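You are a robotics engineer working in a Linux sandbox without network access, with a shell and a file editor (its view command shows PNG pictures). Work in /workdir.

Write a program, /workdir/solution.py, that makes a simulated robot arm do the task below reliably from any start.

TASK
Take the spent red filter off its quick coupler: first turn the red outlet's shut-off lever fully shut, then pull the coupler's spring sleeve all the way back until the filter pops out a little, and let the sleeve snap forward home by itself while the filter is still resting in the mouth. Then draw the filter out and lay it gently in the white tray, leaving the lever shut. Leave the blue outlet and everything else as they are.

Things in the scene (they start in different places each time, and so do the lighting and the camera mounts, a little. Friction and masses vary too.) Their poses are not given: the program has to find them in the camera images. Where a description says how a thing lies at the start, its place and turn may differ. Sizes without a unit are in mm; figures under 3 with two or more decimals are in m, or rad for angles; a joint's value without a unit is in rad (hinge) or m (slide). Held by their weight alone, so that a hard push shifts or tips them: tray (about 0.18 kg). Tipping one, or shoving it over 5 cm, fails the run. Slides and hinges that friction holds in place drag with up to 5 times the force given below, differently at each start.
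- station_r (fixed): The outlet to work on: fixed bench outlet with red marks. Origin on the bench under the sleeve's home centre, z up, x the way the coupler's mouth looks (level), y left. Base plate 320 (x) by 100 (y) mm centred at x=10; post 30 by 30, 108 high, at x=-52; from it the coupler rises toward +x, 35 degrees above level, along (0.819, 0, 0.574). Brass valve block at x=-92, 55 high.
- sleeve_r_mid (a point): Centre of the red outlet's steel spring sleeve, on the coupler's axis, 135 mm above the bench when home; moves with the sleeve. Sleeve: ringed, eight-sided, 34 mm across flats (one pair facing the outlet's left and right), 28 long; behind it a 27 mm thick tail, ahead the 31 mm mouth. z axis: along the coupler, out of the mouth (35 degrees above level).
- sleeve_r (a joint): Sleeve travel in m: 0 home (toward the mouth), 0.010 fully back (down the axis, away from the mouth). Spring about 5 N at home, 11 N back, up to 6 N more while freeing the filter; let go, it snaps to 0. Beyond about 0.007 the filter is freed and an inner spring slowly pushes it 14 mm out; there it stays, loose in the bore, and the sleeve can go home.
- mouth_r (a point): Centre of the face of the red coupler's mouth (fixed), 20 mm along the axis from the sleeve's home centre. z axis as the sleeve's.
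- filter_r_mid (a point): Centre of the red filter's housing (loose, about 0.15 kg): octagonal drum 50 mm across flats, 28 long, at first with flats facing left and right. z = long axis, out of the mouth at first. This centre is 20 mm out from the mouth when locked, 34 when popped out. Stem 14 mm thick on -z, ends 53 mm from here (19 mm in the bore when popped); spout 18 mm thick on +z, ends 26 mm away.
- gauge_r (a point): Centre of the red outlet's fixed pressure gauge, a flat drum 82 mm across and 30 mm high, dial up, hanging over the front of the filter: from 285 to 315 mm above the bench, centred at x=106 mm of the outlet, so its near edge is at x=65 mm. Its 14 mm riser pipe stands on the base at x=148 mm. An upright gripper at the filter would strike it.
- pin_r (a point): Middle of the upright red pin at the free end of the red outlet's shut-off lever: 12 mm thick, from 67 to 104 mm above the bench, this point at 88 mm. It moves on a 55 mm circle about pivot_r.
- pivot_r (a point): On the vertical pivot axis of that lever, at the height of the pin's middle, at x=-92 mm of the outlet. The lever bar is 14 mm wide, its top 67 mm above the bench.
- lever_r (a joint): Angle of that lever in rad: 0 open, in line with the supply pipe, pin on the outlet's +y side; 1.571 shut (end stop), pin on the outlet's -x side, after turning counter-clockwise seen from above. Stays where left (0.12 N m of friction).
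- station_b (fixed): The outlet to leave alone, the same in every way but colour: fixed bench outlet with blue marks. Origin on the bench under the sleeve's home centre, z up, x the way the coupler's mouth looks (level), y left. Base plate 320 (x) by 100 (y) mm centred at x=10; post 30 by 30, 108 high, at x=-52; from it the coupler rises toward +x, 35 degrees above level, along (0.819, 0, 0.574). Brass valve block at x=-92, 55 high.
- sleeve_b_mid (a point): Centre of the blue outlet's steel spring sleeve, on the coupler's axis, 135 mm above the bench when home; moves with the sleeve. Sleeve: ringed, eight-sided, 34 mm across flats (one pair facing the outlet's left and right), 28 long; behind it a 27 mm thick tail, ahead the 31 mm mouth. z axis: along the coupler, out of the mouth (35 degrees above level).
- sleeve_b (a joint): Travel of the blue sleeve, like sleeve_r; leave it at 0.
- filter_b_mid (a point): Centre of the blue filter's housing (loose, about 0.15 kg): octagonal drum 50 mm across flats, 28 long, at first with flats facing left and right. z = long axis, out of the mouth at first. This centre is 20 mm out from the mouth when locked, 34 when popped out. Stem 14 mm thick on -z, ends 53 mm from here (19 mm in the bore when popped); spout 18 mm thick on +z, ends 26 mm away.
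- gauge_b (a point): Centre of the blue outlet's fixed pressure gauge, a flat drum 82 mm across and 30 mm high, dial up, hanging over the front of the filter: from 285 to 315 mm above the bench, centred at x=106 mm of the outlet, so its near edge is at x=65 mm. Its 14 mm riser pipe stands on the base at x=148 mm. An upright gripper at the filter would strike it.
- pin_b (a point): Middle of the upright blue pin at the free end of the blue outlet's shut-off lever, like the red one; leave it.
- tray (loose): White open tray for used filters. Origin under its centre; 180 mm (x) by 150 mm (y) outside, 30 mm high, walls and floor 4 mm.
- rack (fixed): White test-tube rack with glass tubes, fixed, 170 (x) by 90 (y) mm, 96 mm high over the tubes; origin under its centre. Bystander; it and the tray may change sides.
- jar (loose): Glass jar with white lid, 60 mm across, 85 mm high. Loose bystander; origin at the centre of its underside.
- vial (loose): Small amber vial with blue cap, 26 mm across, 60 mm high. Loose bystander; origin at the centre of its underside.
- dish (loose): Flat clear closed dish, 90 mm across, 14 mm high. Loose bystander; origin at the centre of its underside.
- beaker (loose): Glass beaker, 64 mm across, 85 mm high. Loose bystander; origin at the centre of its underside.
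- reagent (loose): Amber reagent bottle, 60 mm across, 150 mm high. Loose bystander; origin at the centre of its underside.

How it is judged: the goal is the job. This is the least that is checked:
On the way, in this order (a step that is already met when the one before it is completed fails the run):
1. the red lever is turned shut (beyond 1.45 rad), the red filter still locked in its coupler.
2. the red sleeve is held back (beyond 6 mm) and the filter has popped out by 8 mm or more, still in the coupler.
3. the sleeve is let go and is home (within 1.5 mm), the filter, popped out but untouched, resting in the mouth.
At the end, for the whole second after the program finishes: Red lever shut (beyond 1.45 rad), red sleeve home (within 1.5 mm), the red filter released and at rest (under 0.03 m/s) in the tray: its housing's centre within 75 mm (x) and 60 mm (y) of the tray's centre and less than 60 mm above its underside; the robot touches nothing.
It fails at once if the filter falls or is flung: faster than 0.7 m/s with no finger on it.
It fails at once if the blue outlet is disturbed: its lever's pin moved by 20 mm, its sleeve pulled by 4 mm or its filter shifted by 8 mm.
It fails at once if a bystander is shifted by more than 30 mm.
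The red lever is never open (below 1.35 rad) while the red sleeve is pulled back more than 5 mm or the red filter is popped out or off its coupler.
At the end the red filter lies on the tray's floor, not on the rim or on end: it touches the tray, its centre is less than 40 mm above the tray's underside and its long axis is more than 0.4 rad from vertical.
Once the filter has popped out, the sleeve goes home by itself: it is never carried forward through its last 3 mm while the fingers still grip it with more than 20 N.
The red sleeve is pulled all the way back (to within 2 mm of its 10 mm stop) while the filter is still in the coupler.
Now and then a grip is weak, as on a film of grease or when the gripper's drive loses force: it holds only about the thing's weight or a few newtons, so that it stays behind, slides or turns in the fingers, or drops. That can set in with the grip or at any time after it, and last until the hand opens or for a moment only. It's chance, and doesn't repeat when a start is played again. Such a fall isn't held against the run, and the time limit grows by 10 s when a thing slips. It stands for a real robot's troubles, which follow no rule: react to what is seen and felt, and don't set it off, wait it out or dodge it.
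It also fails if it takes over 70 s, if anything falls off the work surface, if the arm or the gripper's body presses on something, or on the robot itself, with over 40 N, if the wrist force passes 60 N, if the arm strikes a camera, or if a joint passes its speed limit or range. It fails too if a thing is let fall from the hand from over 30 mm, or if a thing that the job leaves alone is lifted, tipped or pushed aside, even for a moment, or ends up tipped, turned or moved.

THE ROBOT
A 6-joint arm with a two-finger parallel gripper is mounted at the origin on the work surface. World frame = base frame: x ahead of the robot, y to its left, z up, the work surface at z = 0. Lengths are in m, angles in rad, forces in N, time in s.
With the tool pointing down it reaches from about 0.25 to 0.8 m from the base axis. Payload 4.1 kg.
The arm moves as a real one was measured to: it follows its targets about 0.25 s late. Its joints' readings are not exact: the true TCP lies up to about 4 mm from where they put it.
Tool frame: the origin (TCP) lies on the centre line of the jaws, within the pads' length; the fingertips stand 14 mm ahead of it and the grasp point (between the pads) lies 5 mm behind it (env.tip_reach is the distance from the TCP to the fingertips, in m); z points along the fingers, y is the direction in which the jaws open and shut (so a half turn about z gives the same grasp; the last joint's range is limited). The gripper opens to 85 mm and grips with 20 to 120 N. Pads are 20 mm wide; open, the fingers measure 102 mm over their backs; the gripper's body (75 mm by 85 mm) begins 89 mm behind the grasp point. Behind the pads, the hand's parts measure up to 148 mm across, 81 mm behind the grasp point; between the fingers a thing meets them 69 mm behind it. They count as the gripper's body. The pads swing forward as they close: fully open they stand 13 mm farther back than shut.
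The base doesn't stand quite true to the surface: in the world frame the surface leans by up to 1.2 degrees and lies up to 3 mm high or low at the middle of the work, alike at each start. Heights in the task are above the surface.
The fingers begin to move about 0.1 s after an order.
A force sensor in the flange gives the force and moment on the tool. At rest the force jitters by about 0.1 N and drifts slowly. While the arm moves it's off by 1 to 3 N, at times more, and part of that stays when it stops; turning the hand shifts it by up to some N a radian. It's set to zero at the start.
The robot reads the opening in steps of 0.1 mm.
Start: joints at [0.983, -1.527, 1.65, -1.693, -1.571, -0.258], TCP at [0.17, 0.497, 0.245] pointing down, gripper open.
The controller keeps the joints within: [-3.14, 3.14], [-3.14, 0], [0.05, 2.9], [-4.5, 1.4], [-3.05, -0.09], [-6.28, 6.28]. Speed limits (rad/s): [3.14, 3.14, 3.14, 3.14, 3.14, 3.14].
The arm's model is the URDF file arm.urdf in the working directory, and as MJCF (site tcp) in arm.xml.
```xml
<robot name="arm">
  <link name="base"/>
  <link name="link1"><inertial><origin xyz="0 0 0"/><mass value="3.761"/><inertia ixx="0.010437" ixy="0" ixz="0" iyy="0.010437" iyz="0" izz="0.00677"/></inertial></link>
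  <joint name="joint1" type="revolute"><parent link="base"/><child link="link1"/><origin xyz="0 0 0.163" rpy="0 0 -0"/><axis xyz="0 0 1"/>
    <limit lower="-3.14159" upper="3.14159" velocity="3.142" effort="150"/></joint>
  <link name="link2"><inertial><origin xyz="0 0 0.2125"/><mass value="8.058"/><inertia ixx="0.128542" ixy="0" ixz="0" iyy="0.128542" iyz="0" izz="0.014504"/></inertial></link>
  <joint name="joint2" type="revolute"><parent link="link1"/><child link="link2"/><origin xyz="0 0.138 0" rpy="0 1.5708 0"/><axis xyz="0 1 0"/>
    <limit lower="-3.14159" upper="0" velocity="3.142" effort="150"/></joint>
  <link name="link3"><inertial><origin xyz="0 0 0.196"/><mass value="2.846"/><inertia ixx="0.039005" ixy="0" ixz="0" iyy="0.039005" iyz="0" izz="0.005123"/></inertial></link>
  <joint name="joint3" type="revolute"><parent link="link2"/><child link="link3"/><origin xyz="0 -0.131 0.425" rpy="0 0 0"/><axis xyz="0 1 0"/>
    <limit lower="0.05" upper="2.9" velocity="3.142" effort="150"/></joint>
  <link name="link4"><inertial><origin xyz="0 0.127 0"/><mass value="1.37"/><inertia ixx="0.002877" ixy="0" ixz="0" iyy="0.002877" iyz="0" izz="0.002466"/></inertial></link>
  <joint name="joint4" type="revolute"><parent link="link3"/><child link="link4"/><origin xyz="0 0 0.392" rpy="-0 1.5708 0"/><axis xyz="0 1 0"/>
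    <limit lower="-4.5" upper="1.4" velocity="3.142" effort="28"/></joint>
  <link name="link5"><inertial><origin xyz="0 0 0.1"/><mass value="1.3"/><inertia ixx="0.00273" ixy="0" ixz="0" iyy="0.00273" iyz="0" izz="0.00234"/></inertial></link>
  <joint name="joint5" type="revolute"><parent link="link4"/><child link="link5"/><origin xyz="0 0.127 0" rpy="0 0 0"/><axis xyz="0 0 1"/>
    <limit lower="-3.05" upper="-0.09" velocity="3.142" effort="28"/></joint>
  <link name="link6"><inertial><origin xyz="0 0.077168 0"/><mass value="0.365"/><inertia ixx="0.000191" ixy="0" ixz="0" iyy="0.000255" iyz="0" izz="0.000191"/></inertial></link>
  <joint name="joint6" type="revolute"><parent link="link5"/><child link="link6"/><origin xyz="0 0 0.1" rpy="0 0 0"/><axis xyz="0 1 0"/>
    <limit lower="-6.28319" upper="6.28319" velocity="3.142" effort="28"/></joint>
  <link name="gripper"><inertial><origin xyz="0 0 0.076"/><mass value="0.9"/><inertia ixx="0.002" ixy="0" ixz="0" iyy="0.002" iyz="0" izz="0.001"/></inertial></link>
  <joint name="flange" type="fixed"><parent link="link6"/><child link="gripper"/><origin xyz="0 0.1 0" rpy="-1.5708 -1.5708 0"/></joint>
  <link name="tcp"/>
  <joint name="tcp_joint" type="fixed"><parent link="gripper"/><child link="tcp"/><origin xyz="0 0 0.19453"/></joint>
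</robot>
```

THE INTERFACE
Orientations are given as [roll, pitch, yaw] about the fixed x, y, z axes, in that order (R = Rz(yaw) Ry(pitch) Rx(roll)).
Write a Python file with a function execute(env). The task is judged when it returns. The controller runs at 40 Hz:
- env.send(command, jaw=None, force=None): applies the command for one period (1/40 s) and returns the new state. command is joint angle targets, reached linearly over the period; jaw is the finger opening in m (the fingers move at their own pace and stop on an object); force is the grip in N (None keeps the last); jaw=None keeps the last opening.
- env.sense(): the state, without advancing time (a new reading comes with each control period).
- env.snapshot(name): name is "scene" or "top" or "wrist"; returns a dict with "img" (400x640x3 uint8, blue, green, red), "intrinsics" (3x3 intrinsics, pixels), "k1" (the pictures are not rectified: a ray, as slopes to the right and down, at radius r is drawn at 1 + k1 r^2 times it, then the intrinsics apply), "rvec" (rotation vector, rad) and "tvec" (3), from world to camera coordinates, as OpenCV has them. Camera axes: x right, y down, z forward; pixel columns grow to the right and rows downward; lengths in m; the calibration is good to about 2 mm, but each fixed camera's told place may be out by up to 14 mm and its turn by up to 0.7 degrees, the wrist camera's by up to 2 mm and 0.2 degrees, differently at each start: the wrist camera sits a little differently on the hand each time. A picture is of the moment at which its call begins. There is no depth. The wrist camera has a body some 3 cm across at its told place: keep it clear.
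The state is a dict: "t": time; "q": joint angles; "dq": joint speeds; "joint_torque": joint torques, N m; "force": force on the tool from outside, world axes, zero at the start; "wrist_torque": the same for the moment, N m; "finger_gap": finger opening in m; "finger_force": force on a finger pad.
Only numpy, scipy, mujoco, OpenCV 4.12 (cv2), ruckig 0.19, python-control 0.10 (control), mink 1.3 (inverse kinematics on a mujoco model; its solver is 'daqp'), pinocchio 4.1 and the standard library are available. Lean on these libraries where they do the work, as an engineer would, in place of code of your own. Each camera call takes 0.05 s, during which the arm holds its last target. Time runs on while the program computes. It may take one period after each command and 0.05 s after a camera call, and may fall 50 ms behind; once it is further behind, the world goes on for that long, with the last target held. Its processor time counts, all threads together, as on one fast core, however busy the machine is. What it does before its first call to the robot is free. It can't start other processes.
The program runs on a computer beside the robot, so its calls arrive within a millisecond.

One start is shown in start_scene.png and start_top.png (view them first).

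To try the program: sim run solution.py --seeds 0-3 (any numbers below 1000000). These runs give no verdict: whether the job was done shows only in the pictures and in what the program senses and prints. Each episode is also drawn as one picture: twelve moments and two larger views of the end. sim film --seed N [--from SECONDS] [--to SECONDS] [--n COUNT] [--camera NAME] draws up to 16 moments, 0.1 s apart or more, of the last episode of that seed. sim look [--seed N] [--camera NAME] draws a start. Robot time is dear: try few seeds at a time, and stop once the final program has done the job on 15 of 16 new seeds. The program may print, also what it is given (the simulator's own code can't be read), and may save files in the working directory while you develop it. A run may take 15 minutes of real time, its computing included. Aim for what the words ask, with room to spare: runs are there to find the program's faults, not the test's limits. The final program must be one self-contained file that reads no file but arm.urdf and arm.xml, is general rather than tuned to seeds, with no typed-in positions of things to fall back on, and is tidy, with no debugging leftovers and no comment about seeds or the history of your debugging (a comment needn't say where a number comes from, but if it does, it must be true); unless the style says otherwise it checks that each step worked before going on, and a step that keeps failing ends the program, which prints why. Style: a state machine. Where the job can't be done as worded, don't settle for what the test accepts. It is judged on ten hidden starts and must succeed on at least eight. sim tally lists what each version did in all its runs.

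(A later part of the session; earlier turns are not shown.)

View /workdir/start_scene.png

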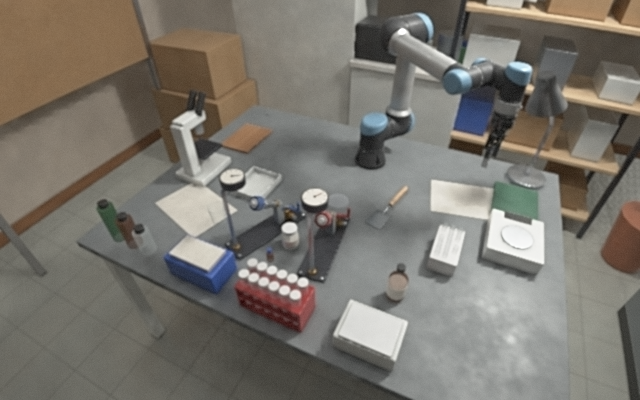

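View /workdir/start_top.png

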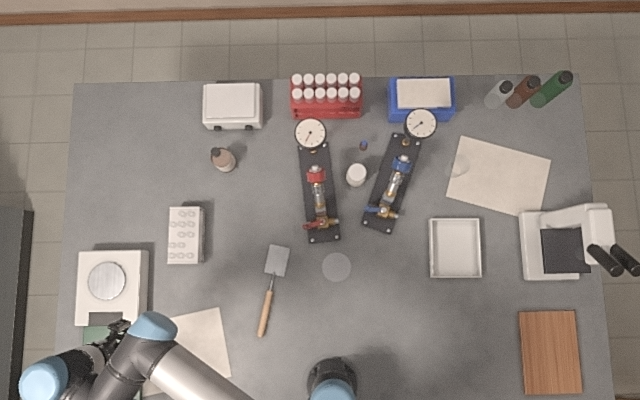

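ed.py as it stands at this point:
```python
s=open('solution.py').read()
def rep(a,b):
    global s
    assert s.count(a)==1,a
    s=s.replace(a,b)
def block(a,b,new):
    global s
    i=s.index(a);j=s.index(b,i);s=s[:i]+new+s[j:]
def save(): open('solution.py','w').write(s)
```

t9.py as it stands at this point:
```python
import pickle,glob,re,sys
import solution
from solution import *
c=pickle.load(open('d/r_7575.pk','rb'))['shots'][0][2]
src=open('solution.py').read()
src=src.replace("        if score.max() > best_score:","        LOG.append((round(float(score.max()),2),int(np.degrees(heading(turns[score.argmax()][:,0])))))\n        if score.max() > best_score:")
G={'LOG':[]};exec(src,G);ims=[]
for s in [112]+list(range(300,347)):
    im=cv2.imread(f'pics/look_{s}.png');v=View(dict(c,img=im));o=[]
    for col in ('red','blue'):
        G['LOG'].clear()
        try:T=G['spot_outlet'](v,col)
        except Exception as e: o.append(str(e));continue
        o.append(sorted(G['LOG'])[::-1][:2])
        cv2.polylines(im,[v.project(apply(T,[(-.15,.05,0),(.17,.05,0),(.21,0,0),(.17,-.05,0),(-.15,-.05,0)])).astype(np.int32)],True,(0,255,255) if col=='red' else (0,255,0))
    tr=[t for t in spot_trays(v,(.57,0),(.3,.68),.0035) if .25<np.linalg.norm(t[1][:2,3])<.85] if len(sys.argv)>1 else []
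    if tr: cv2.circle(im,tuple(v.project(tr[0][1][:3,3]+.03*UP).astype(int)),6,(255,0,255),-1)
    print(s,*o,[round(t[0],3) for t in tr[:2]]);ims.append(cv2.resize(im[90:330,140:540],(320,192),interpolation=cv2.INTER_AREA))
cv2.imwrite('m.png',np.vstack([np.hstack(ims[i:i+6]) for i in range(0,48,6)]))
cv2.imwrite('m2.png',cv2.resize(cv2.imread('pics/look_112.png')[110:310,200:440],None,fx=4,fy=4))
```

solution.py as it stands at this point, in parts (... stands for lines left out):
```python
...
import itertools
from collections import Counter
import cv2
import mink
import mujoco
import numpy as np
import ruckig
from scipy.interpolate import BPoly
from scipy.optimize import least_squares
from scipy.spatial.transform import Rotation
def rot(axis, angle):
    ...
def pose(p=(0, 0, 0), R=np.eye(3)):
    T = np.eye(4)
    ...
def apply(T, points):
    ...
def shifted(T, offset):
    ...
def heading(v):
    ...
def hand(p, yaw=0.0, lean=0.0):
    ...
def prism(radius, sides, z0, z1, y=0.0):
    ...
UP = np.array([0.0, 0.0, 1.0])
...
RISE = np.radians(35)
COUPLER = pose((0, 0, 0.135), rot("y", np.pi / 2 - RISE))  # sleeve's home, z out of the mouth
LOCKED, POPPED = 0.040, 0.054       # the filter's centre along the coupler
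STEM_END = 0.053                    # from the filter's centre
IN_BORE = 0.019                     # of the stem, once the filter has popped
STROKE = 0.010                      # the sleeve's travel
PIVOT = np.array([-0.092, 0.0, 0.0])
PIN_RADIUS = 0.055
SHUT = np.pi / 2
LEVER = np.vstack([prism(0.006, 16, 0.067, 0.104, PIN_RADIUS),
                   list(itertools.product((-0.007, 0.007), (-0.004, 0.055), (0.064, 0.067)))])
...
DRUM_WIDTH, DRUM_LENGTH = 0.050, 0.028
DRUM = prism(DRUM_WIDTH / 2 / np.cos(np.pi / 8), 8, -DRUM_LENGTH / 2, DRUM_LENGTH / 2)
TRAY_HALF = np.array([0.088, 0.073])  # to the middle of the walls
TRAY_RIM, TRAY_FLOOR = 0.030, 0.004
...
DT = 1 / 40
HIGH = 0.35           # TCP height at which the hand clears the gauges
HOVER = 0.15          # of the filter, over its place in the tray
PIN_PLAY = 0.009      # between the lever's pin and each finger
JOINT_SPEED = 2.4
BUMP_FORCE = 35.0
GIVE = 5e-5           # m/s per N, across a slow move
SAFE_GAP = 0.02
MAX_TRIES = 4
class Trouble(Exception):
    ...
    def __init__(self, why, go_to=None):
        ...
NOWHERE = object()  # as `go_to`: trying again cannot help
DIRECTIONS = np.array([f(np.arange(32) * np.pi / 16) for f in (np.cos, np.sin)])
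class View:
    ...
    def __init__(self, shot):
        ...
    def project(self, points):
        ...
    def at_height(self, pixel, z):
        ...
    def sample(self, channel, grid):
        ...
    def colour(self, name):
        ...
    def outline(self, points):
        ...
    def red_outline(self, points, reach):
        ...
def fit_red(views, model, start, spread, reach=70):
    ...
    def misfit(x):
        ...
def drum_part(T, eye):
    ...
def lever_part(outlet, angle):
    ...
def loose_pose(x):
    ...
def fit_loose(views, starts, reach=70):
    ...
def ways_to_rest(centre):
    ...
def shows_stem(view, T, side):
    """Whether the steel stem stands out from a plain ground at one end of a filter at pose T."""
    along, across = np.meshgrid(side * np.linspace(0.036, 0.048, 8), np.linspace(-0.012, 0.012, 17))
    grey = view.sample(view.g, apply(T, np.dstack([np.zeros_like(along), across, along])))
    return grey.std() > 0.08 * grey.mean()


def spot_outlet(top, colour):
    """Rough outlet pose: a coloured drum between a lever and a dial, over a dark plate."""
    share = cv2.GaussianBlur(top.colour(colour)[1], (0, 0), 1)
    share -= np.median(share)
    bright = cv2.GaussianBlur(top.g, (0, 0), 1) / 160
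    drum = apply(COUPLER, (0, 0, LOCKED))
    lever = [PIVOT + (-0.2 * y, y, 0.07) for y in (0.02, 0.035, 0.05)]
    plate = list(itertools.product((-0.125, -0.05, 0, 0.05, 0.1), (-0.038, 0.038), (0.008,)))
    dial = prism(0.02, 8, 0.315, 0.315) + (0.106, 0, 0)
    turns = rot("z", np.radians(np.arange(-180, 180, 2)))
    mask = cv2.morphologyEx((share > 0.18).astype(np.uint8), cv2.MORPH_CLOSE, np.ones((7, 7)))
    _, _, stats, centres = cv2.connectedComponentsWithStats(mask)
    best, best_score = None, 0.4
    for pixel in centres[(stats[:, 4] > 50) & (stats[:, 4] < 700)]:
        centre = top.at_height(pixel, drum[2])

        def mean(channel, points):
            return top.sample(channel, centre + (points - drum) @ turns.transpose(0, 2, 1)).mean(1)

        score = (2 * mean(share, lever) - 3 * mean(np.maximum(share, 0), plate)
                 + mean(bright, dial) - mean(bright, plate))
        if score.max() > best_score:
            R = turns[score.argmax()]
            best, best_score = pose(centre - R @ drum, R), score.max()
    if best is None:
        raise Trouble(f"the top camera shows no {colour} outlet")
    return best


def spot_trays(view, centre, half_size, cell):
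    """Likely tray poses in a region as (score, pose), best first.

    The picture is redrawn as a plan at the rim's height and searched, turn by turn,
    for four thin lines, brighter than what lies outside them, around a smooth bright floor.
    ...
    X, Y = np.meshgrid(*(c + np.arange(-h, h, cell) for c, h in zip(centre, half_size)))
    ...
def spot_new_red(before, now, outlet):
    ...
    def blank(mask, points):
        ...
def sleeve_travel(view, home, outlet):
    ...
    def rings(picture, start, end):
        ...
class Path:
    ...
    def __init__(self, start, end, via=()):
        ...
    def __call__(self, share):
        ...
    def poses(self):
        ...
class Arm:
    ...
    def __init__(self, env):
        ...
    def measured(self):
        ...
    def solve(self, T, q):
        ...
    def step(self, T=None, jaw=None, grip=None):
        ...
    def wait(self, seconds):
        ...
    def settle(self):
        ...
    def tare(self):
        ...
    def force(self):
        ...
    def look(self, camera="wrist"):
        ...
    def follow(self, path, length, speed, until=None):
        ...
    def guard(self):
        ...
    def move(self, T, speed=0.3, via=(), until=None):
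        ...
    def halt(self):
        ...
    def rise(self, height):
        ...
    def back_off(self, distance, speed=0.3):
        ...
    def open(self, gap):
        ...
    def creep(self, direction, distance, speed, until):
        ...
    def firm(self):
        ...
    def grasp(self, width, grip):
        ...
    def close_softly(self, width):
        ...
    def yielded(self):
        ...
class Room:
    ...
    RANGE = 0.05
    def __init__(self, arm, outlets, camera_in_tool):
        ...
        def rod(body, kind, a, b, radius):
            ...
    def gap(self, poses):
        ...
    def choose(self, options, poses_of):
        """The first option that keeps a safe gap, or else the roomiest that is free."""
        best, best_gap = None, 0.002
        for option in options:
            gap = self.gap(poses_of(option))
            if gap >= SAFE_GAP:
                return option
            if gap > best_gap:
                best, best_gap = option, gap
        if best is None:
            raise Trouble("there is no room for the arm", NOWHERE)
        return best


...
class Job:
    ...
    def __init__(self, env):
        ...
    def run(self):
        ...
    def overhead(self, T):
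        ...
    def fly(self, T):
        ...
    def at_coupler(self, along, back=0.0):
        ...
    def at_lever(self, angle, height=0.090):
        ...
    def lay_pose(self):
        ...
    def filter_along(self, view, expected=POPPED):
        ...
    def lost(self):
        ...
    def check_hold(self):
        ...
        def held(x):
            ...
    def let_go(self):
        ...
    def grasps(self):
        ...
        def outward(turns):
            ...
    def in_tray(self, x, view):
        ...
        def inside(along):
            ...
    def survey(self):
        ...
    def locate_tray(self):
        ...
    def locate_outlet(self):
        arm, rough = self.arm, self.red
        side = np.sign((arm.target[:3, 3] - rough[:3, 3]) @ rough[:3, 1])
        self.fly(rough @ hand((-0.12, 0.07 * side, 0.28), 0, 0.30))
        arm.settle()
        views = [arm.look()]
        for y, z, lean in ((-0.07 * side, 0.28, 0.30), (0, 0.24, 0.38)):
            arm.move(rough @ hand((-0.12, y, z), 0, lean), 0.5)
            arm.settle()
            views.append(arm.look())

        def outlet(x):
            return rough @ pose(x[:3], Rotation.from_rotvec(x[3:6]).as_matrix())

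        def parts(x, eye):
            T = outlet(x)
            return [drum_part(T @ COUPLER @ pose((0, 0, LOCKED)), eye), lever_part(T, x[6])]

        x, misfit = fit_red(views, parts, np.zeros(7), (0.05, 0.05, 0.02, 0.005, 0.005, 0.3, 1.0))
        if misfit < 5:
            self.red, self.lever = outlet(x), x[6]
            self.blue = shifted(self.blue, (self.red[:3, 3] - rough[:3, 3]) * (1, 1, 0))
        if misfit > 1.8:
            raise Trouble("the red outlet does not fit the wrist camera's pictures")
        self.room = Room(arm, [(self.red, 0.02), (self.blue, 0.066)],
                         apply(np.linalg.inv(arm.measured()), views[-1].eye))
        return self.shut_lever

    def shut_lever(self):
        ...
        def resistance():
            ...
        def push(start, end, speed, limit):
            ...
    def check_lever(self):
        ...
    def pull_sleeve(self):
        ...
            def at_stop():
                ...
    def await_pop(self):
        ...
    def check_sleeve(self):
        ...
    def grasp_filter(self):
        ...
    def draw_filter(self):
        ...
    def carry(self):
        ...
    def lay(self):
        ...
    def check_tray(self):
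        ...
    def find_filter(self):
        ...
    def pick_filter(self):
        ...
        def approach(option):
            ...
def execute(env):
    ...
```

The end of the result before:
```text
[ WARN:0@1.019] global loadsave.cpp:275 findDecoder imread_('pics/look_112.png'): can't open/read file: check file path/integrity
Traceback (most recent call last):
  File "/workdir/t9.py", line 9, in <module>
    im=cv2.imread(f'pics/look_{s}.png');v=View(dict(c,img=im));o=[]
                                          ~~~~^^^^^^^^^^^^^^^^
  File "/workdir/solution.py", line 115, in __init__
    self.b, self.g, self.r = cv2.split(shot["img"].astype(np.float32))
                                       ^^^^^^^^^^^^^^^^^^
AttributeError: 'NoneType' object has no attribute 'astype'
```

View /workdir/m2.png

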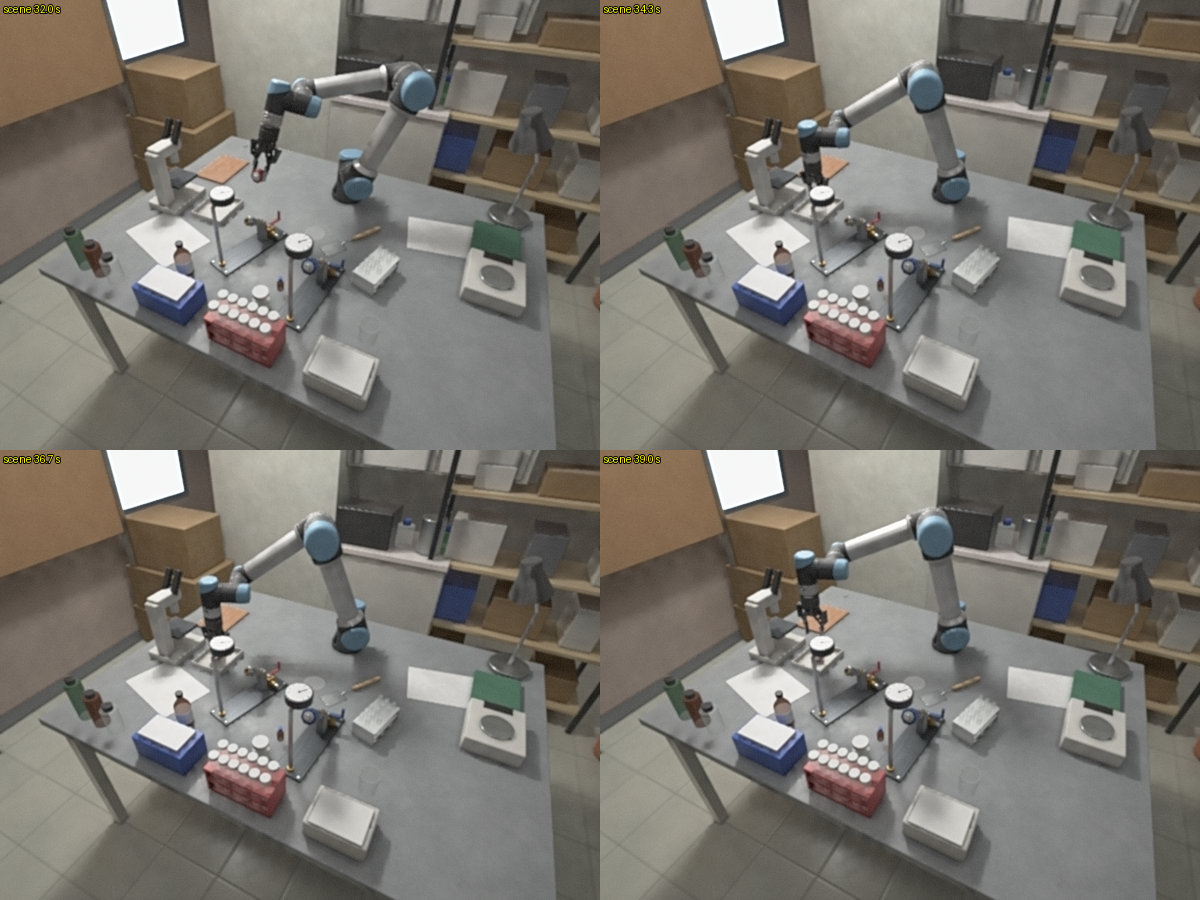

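```bash
cd /workdir; ls -tr pics | grep look | tr '\n' ' '
```

```text
look_1.png look_2.png look_3.png look_4.png look_5.png look_6.png look_7.png look_8.png look_9.png look_10.png look_11.png look_12.png look_13.png look_14.png look_15.png look_16.png look_17.png look_18.png look_19.png look_20.png look_21.png look_22.png look_23.png look_24.png look_25.png look_26.png look_27.png look_28.png look_29.png look_30.png look_31.png look_32.png look_33.png look_34.png look_35.png look_36.png look_37.png look_38.png look_39.png look_40.png look_41.png look_42.png look_43.png look_44.png look_45.png look_46.png look_47.png look_48.png look_49.png look_50.png look_51.png look_52.png look_53.png look_54.png
```

```bash
cd /workdir; sed -i 's/\[112\]+list(range(300,347))/range(7,55)/; s/look_112/look_7/' t9.py; python3 t9.py
```

View /workdir/m2.png

```text
7 [(1.03, 164), (0.99, -40)] [(1.18, -13), (0.24, 176)] []
8 [(0.97, -28), (0.21, 166)] [(0.91, 0), (0.22, -9)] []
9 [(1.02, 19), (0.44, -160)] [(1.01, -4), (0.25, -164)] []
10 [(1.28, 2), (0.2, -84)] [(1.2, 6), (0.38, 86)] []
11 [(1.16, 4), (0.35, 80)] [(0.82, -19), (0.16, 31)] []
12 [(1.04, 0), (0.46, -164)] [(0.84, -40), (0.09, 26)] []
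13 [(1.03, 9), (0.62, -168)] [(1.12, 8), (0.27, 176)] []
14 [(0.96, 0), (0.32, -164)] [(0.79, 0), (0.32, -15)] []
15 [(1.17, -29), (0.27, -122)] [(1.12, 4), (0.31, -36)] []
16 [(1.08, -8), (0.27, 178)] [(0.93, 0), (0.11, 40)] []
17 [(1.22, -24), (0.73, 174)] [(1.04, -9), (0.2, -53)] []
18 [(0.95, -15), (0.92, 174)] [(1.05, -19), (0.25, 170)] []
19 [(1.07, 2), (0.37, -164)] [(0.77, -12), (0.15, -38)] []
20 [(1.37, -9), (0.1, 164)] [(1.06, 8), (0.26, -164)] []
21 [(1.24, -22), (1.01, 174)] [(0.97, 6), (0.34, -166)] []
22 [(0.91, -8), (0.32, -174)] [(0.8, 4), (-0.0, 42)] []
23 [(1.15, -8), (0.37, 82)] [(0.85, 9), (0.2, -46)] []
24 [(1.29, -8), (0.22, 38)] [(1.12, 4), (0.23, 96)] []
25 [(0.86, 6), (0.22, -162)] [(0.74, -8), (0.44, 0)] []
26 [(0.85, 2)] [(0.94, -12), (0.19, -18)] []
27 [(1.08, -19), (0.28, 168)] [(1.02, 15), (0.26, -46)] []
28 [(0.93, 19), (0.3, -154)] [(1.06, 9), (0.09, 46)] []
29 [(1.1, 24), (0.34, -148)] [(1.12, -9), (0.75, -172)] []
30 [(1.04, -15), (0.24, 172)] [(0.79, -15), (0.3, 43)] []
31 [(1.16, 4), (0.26, -76)] [(1.07, -6), (0.47, 148)] []
32 [(1.2, -31), (0.29, 156)] [(1.06, 15), (0.16, 34)] []
33 [(1.21, -6), (0.37, -176)] [(0.96, 4), (0.27, -46)] []
34 [(1.13, -8), (0.37, -180)] [(1.01, -8), (0.67, -174)] []
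35 [(1.27, -26), (0.9, 176)] [(0.9, -8), (0.21, 136)] []
36 [(1.37, 9), (0.4, -160)] [(1.21, 0), (0.26, 162)] []
37 [(1.17, -26), (0.45, 160)] [(0.92, 2), (0.41, 42)] []
38 [(1.38, -43), (0.85, 152)] [(1.1, -29), (0.78, -104)] []
39 [(1.2, 18), (0.24, 158)] [(0.97, 19), (0.08, 40)] []
40 [(0.9, 0), (0.38, 178)] [(1.04, -13), (0.23, -43)] []
41 [(1.01, -28), (0.15, -78)] [(0.99, -22), (0.46, 170)] []
42 [(1.17, -28), (0.6, 162)] [(1.01, -9), (0.34, -34)] []
43 [(1.15, -9), (0.25, 178)] [(1.0, -19), (0.63, 88)] []
44 [(1.2, 0), (0.43, -174)] [(0.98, -2), (0.26, 142)] []
45 [(1.14, -8), (0.18, -174)] [(0.9, -6), (0.46, -172)] []
46 [(0.99, -6), (0.43, 178)] [(0.71, -18), (0.06, 34)] []
47 [(1.07, 15), (0.41, -154)] [(0.76, 6), (0.45, 150)] []
48 [(0.84, -2), (0.47, 108)] [(0.96, -29), (0.53, 88)] []
49 [(1.05, 4), (0.13, -162)] [(1.02, 12), (0.34, 15)] []
50 [(1.17, 0), (0.71, -164)] [(1.05, -15), (0.33, -180)] []
51 [(1.08, -15), (0.63, 176)] [(1.06, -13), (0.28, -46)] []
52 [(0.96, -12), (0.83, -170)] [(0.87, -4), (0.26, 34)] []
53 [(1.23, -12), (0.23, -178)] [(1.08, -2), (0.18, -156)] []
54 [(0.97, -13), (0.58, -176)] [(0.84, -8), (0.18, -24)] []
```

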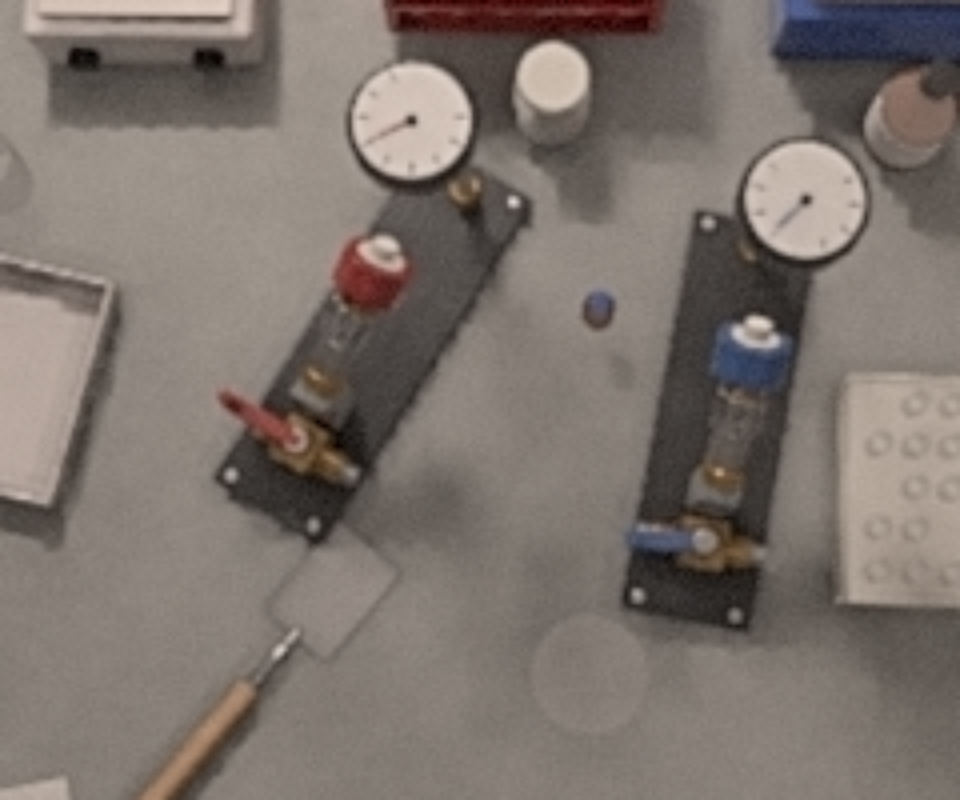

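```bash
cd /workdir; python3 - <<'E'
from ed import *
block("def spot_outlet","    if best is None:\n        raise Trouble(f\"the top",'''def spot_outlet(top, colour):
    """Rough outlet pose: a coloured drum between a lever and a dial, over a dark plate.

    Only outlets with their lever toward the robot are considered: no other can be worked.
    """
    share = cv2.GaussianBlur(top.colour(colour)[1], (0, 0), 1)
    tint = np.clip((share - np.median(share)) / 0.25, 0, 1)
    bright = cv2.GaussianBlur(top.g, (0, 0), 1) / np.median(top.g)
    drum = apply(COUPLER, (0, 0, LOCKED))
    housing = [drum + (x, y, 0) for x in (-0.008, 0.008) for y in (-0.016, 0, 0.016)]
    lever = [PIVOT + (-0.2 * y, y, 0.07) for y in (0.02, 0.035, 0.05)]
    plate = list(itertools.product((-0.125, -0.05, 0, 0.05, 0.1), (-0.038, 0.038), (0.008,)))
    dial, rim = (prism(radius, 12, 0.315, 0.315) + (0.106, 0, 0) for radius in (0.02, 0.04))
    mask = cv2.morphologyEx((tint > 0.7).astype(np.uint8), cv2.MORPH_CLOSE, np.ones((7, 7)))
    _, _, stats, centres = cv2.connectedComponentsWithStats(mask)
    best, best_score = None, 1.0
    for pixel in centres[(stats[:, 4] > 50) & (stats[:, 4] < 700)]:
        centre = top.at_height(pixel, drum[2])
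        turns = rot("z", heading(centre) + np.radians(np.arange(-80, 81, 2)))

        def mean(channel, points):
            return top.sample(channel, centre + (points - drum) @ turns.transpose(0, 2, 1)).mean(1)

        score = (mean(tint, housing) + mean(tint, lever) - 3 * mean(tint, plate)
                 + mean(bright, dial) - (mean(bright, rim) + mean(bright, plate)) / 2)
        if score.max() > best_score:
            R = turns[score.argmax()]
            best, best_score = pose(centre - R @ drum, R), score.max()
''')
block("        side = np.sign((arm.target","        self.room = Room(",'''        side = np.sign((arm.target[:3, 3] - rough[:3, 3]) @ rough[:3, 1])
        views, x = [], np.zeros(7)

        def outlet(x):
            return rough @ pose(x[:3], Rotation.from_rotvec(x[3:6]).as_matrix())

        def parts(x, eye):
            T = outlet(x)
            return [drum_part(T @ COUPLER @ pose((0, 0, LOCKED)), eye), lever_part(T, x[6])]

        # Each picture must confirm the outlet before the hand goes lower.
        for move, y, z, lean in ((self.fly, 0.08 * side, HIGH, 0.26),
                                 (arm.move, -0.07 * side, 0.28, 0.30),
                                 (arm.move, 0, 0.24, 0.38)):
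            move(outlet(x) @ hand((-0.12, y, z), 0, lean))
            arm.settle()
            views.append(arm.look())
            x, misfit = fit_red(views, parts, np.zeros(7), (0.05, 0.05, 0.02, 0.005, 0.005, 0.3, 1.0))
            if misfit > 2:
                raise Trouble("the red outlet does not fit the wrist camera's pictures", self.survey_again)
        self.red, self.lever = outlet(x), x[6]
        self.blue = shifted(self.blue, (self.red[:3, 3] - rough[:3, 3]) * (1, 1, 0))
''')
rep(', self.survey_again)',')')
save()
E
python3 t9.py 1
```

View /workdir/m.png

```text
7 [(2.1, -38), (0.87, -38)] [(2.29, -15), (0.73, 10)] [0.039, 0.012]
8 [(2.06, -28), (0.67, 20)] [(1.77, 1), (0.68, 50)] [0.04, 0.015]
9 [(2.32, 21), (0.66, -14)] [(1.93, -4), (0.62, 34)] [0.044, 0.014]
10 [(2.55, 1), (0.78, 49)] [(2.26, 3), (0.92, 64)] [0.051, 0.012]
11 [(2.53, 5), (0.63, 47)] [(1.82, -18), (0.83, 33)] [0.055, 0.015]
12 [(2.2, 1), (0.59, -15)] [(1.84, -38), (0.68, 30)] [0.054, 0.013]
13 [(2.0, 10), (0.68, -44)] [(2.05, 9), (0.77, 59)] [0.05, 0.016]
14 [(2.03, 0), (0.7, 47)] [(1.7, 0), (0.88, -11)] [0.052, 0.011]
15 [(2.13, -29), (0.77, 15)] [(2.14, 5), (0.62, -34)] [0.038, 0.009]
16 [(2.16, -4), (0.71, -38)] [(1.98, -2), (0.57, 26)] [0.036]
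17 [(2.27, -23), (0.76, 21)] [(2.1, -10), (0.56, 31)] [0.051, 0.013]
18 [(1.84, -16), (0.81, 16)] [(2.07, -18), (0.71, -41)] [0.065, 0.014]
19 [(2.21, 5), (0.72, 26)] [(1.76, -13), (0.72, -42)] [0.028, 0.015]
20 [(2.29, -13), (0.9, 12)] [(2.19, 8), (0.64, 39)] [0.052, 0.014]
21 [(2.38, -23), (0.76, 108)] [(2.08, 5), (0.56, 59)] [0.047, 0.015]
22 [(2.18, -5), (0.63, 33)] [(1.8, 2), (0.59, 42)] [0.024, 0.009]
23 [(2.34, -6), (0.97, 51)] [(2.03, 10), (0.75, -47)] [0.038, 0.013]
24 [(2.5, -9), (0.76, 27)] [(2.04, 1), (0.55, 56)] [0.015, 0.014]
25 [(1.9, 6), (0.68, 53)] [(1.62, -7), (1.0, 18)] [0.041, 0.013]
26 [(2.04, 3)] [(2.09, -12), (0.77, -11)] [0.017, 0.006]
27 [(2.33, -18), (0.88, -47)] [(1.76, 17), (0.67, 45)] [0.059, 0.014]
28 [(1.81, 20), (0.81, -34)] [(2.2, 11), (0.57, 58)] [0.048, 0.009]
29 [(2.25, 25), (0.78, -8)] [(2.04, -9), (0.66, 35)] [0.049, 0.014]
30 [(2.24, -17), (0.73, 24)] [(1.63, -15), (0.94, 44)] [0.05, 0.014]
31 [(2.35, 3), (0.72, -85)] [(2.03, -4), (0.72, -45)] [0.029, 0.01]
32 [(2.5, -31), (0.72, 11)] [(1.88, 16), (0.66, 27)] [0.046, 0.011]
33 [(2.56, -5), (0.62, 25)] [(2.03, 4), (0.85, -47)] [0.012, 0.009]
34 [(2.32, -6), (0.7, 32)] [(1.95, -8), (0.61, 34)] [0.016, 0.016]
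35 [(2.55, -25), (0.88, -32)] [(2.03, -4), (0.58, 45)] [0.047, 0.015]
36 [(2.27, 12), (0.79, 72)] [(2.06, 1), (0.81, -41)] [0.038, 0.014]
37 [(2.31, -26), (0.67, 20)] [(1.94, 0), (0.9, 21)] [0.02, 0.014]
38 [(2.47, -41), (0.82, -40)] [(2.29, -31), (1.12, -91)] [0.057, 0.011]
39 [(2.66, 19), (0.84, 63)] [(1.94, 22), (0.73, 40)] [0.051, 0.015]
40 [(2.26, 0), (0.61, -94)] [(2.16, -11), (0.8, -43)] [0.031, 0.012]
41 [(2.27, -25), (0.64, -78)] [(1.97, -20), (0.59, 72)] [0.05, 0.011]
42 [(2.0, -28), (0.82, 26)] [(2.04, -7), (0.89, -41)] [0.044, 0.013]
43 [(2.11, -8), (0.75, 42)] [(1.91, -17), (0.88, 59)] [0.047, 0.014]
44 [(2.34, 4), (0.78, 41)] [(1.87, 0), (0.74, 42)] [0.049, 0.013]
45 [(2.18, -4), (0.78, 44)] [(1.81, -7), (1.0, 45)] [0.068, 0.013]
46 [(2.2, -4), (0.64, 42)] [(1.57, -17), (0.68, 31)] [0.046, 0.014]
47 [(2.07, 17), (0.77, 70)] [(1.79, 6), (0.75, 31)] [0.046, 0.012]
48 [(2.11, 0), (0.58, 107)] [(2.21, -31), (0.88, 11)] [0.036, 0.014]
49 [(2.21, 3), (0.54, 55)] [(2.15, 11), (0.98, 14)] [0.049, 0.015]
50 [(2.26, 1), (0.84, 51)] [(2.03, -13), (0.73, -53)] [0.049, 0.016]
51 [(2.36, -14), (0.92, 78)] [(2.03, -14), (0.87, -46)] [0.039, 0.015]
52 [(2.1, -12), (0.82, 68)] [(1.75, -4), (0.68, 33)] [0.045, 0.01]
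53 [(2.56, -11), (0.79, 36)] [(2.19, 0), (0.7, 46)] [0.056, 0.014]
54 [(2.09, -12), (0.8, 21)] [(1.86, -9), (0.95, 40)] [0.062, 0.016]
```

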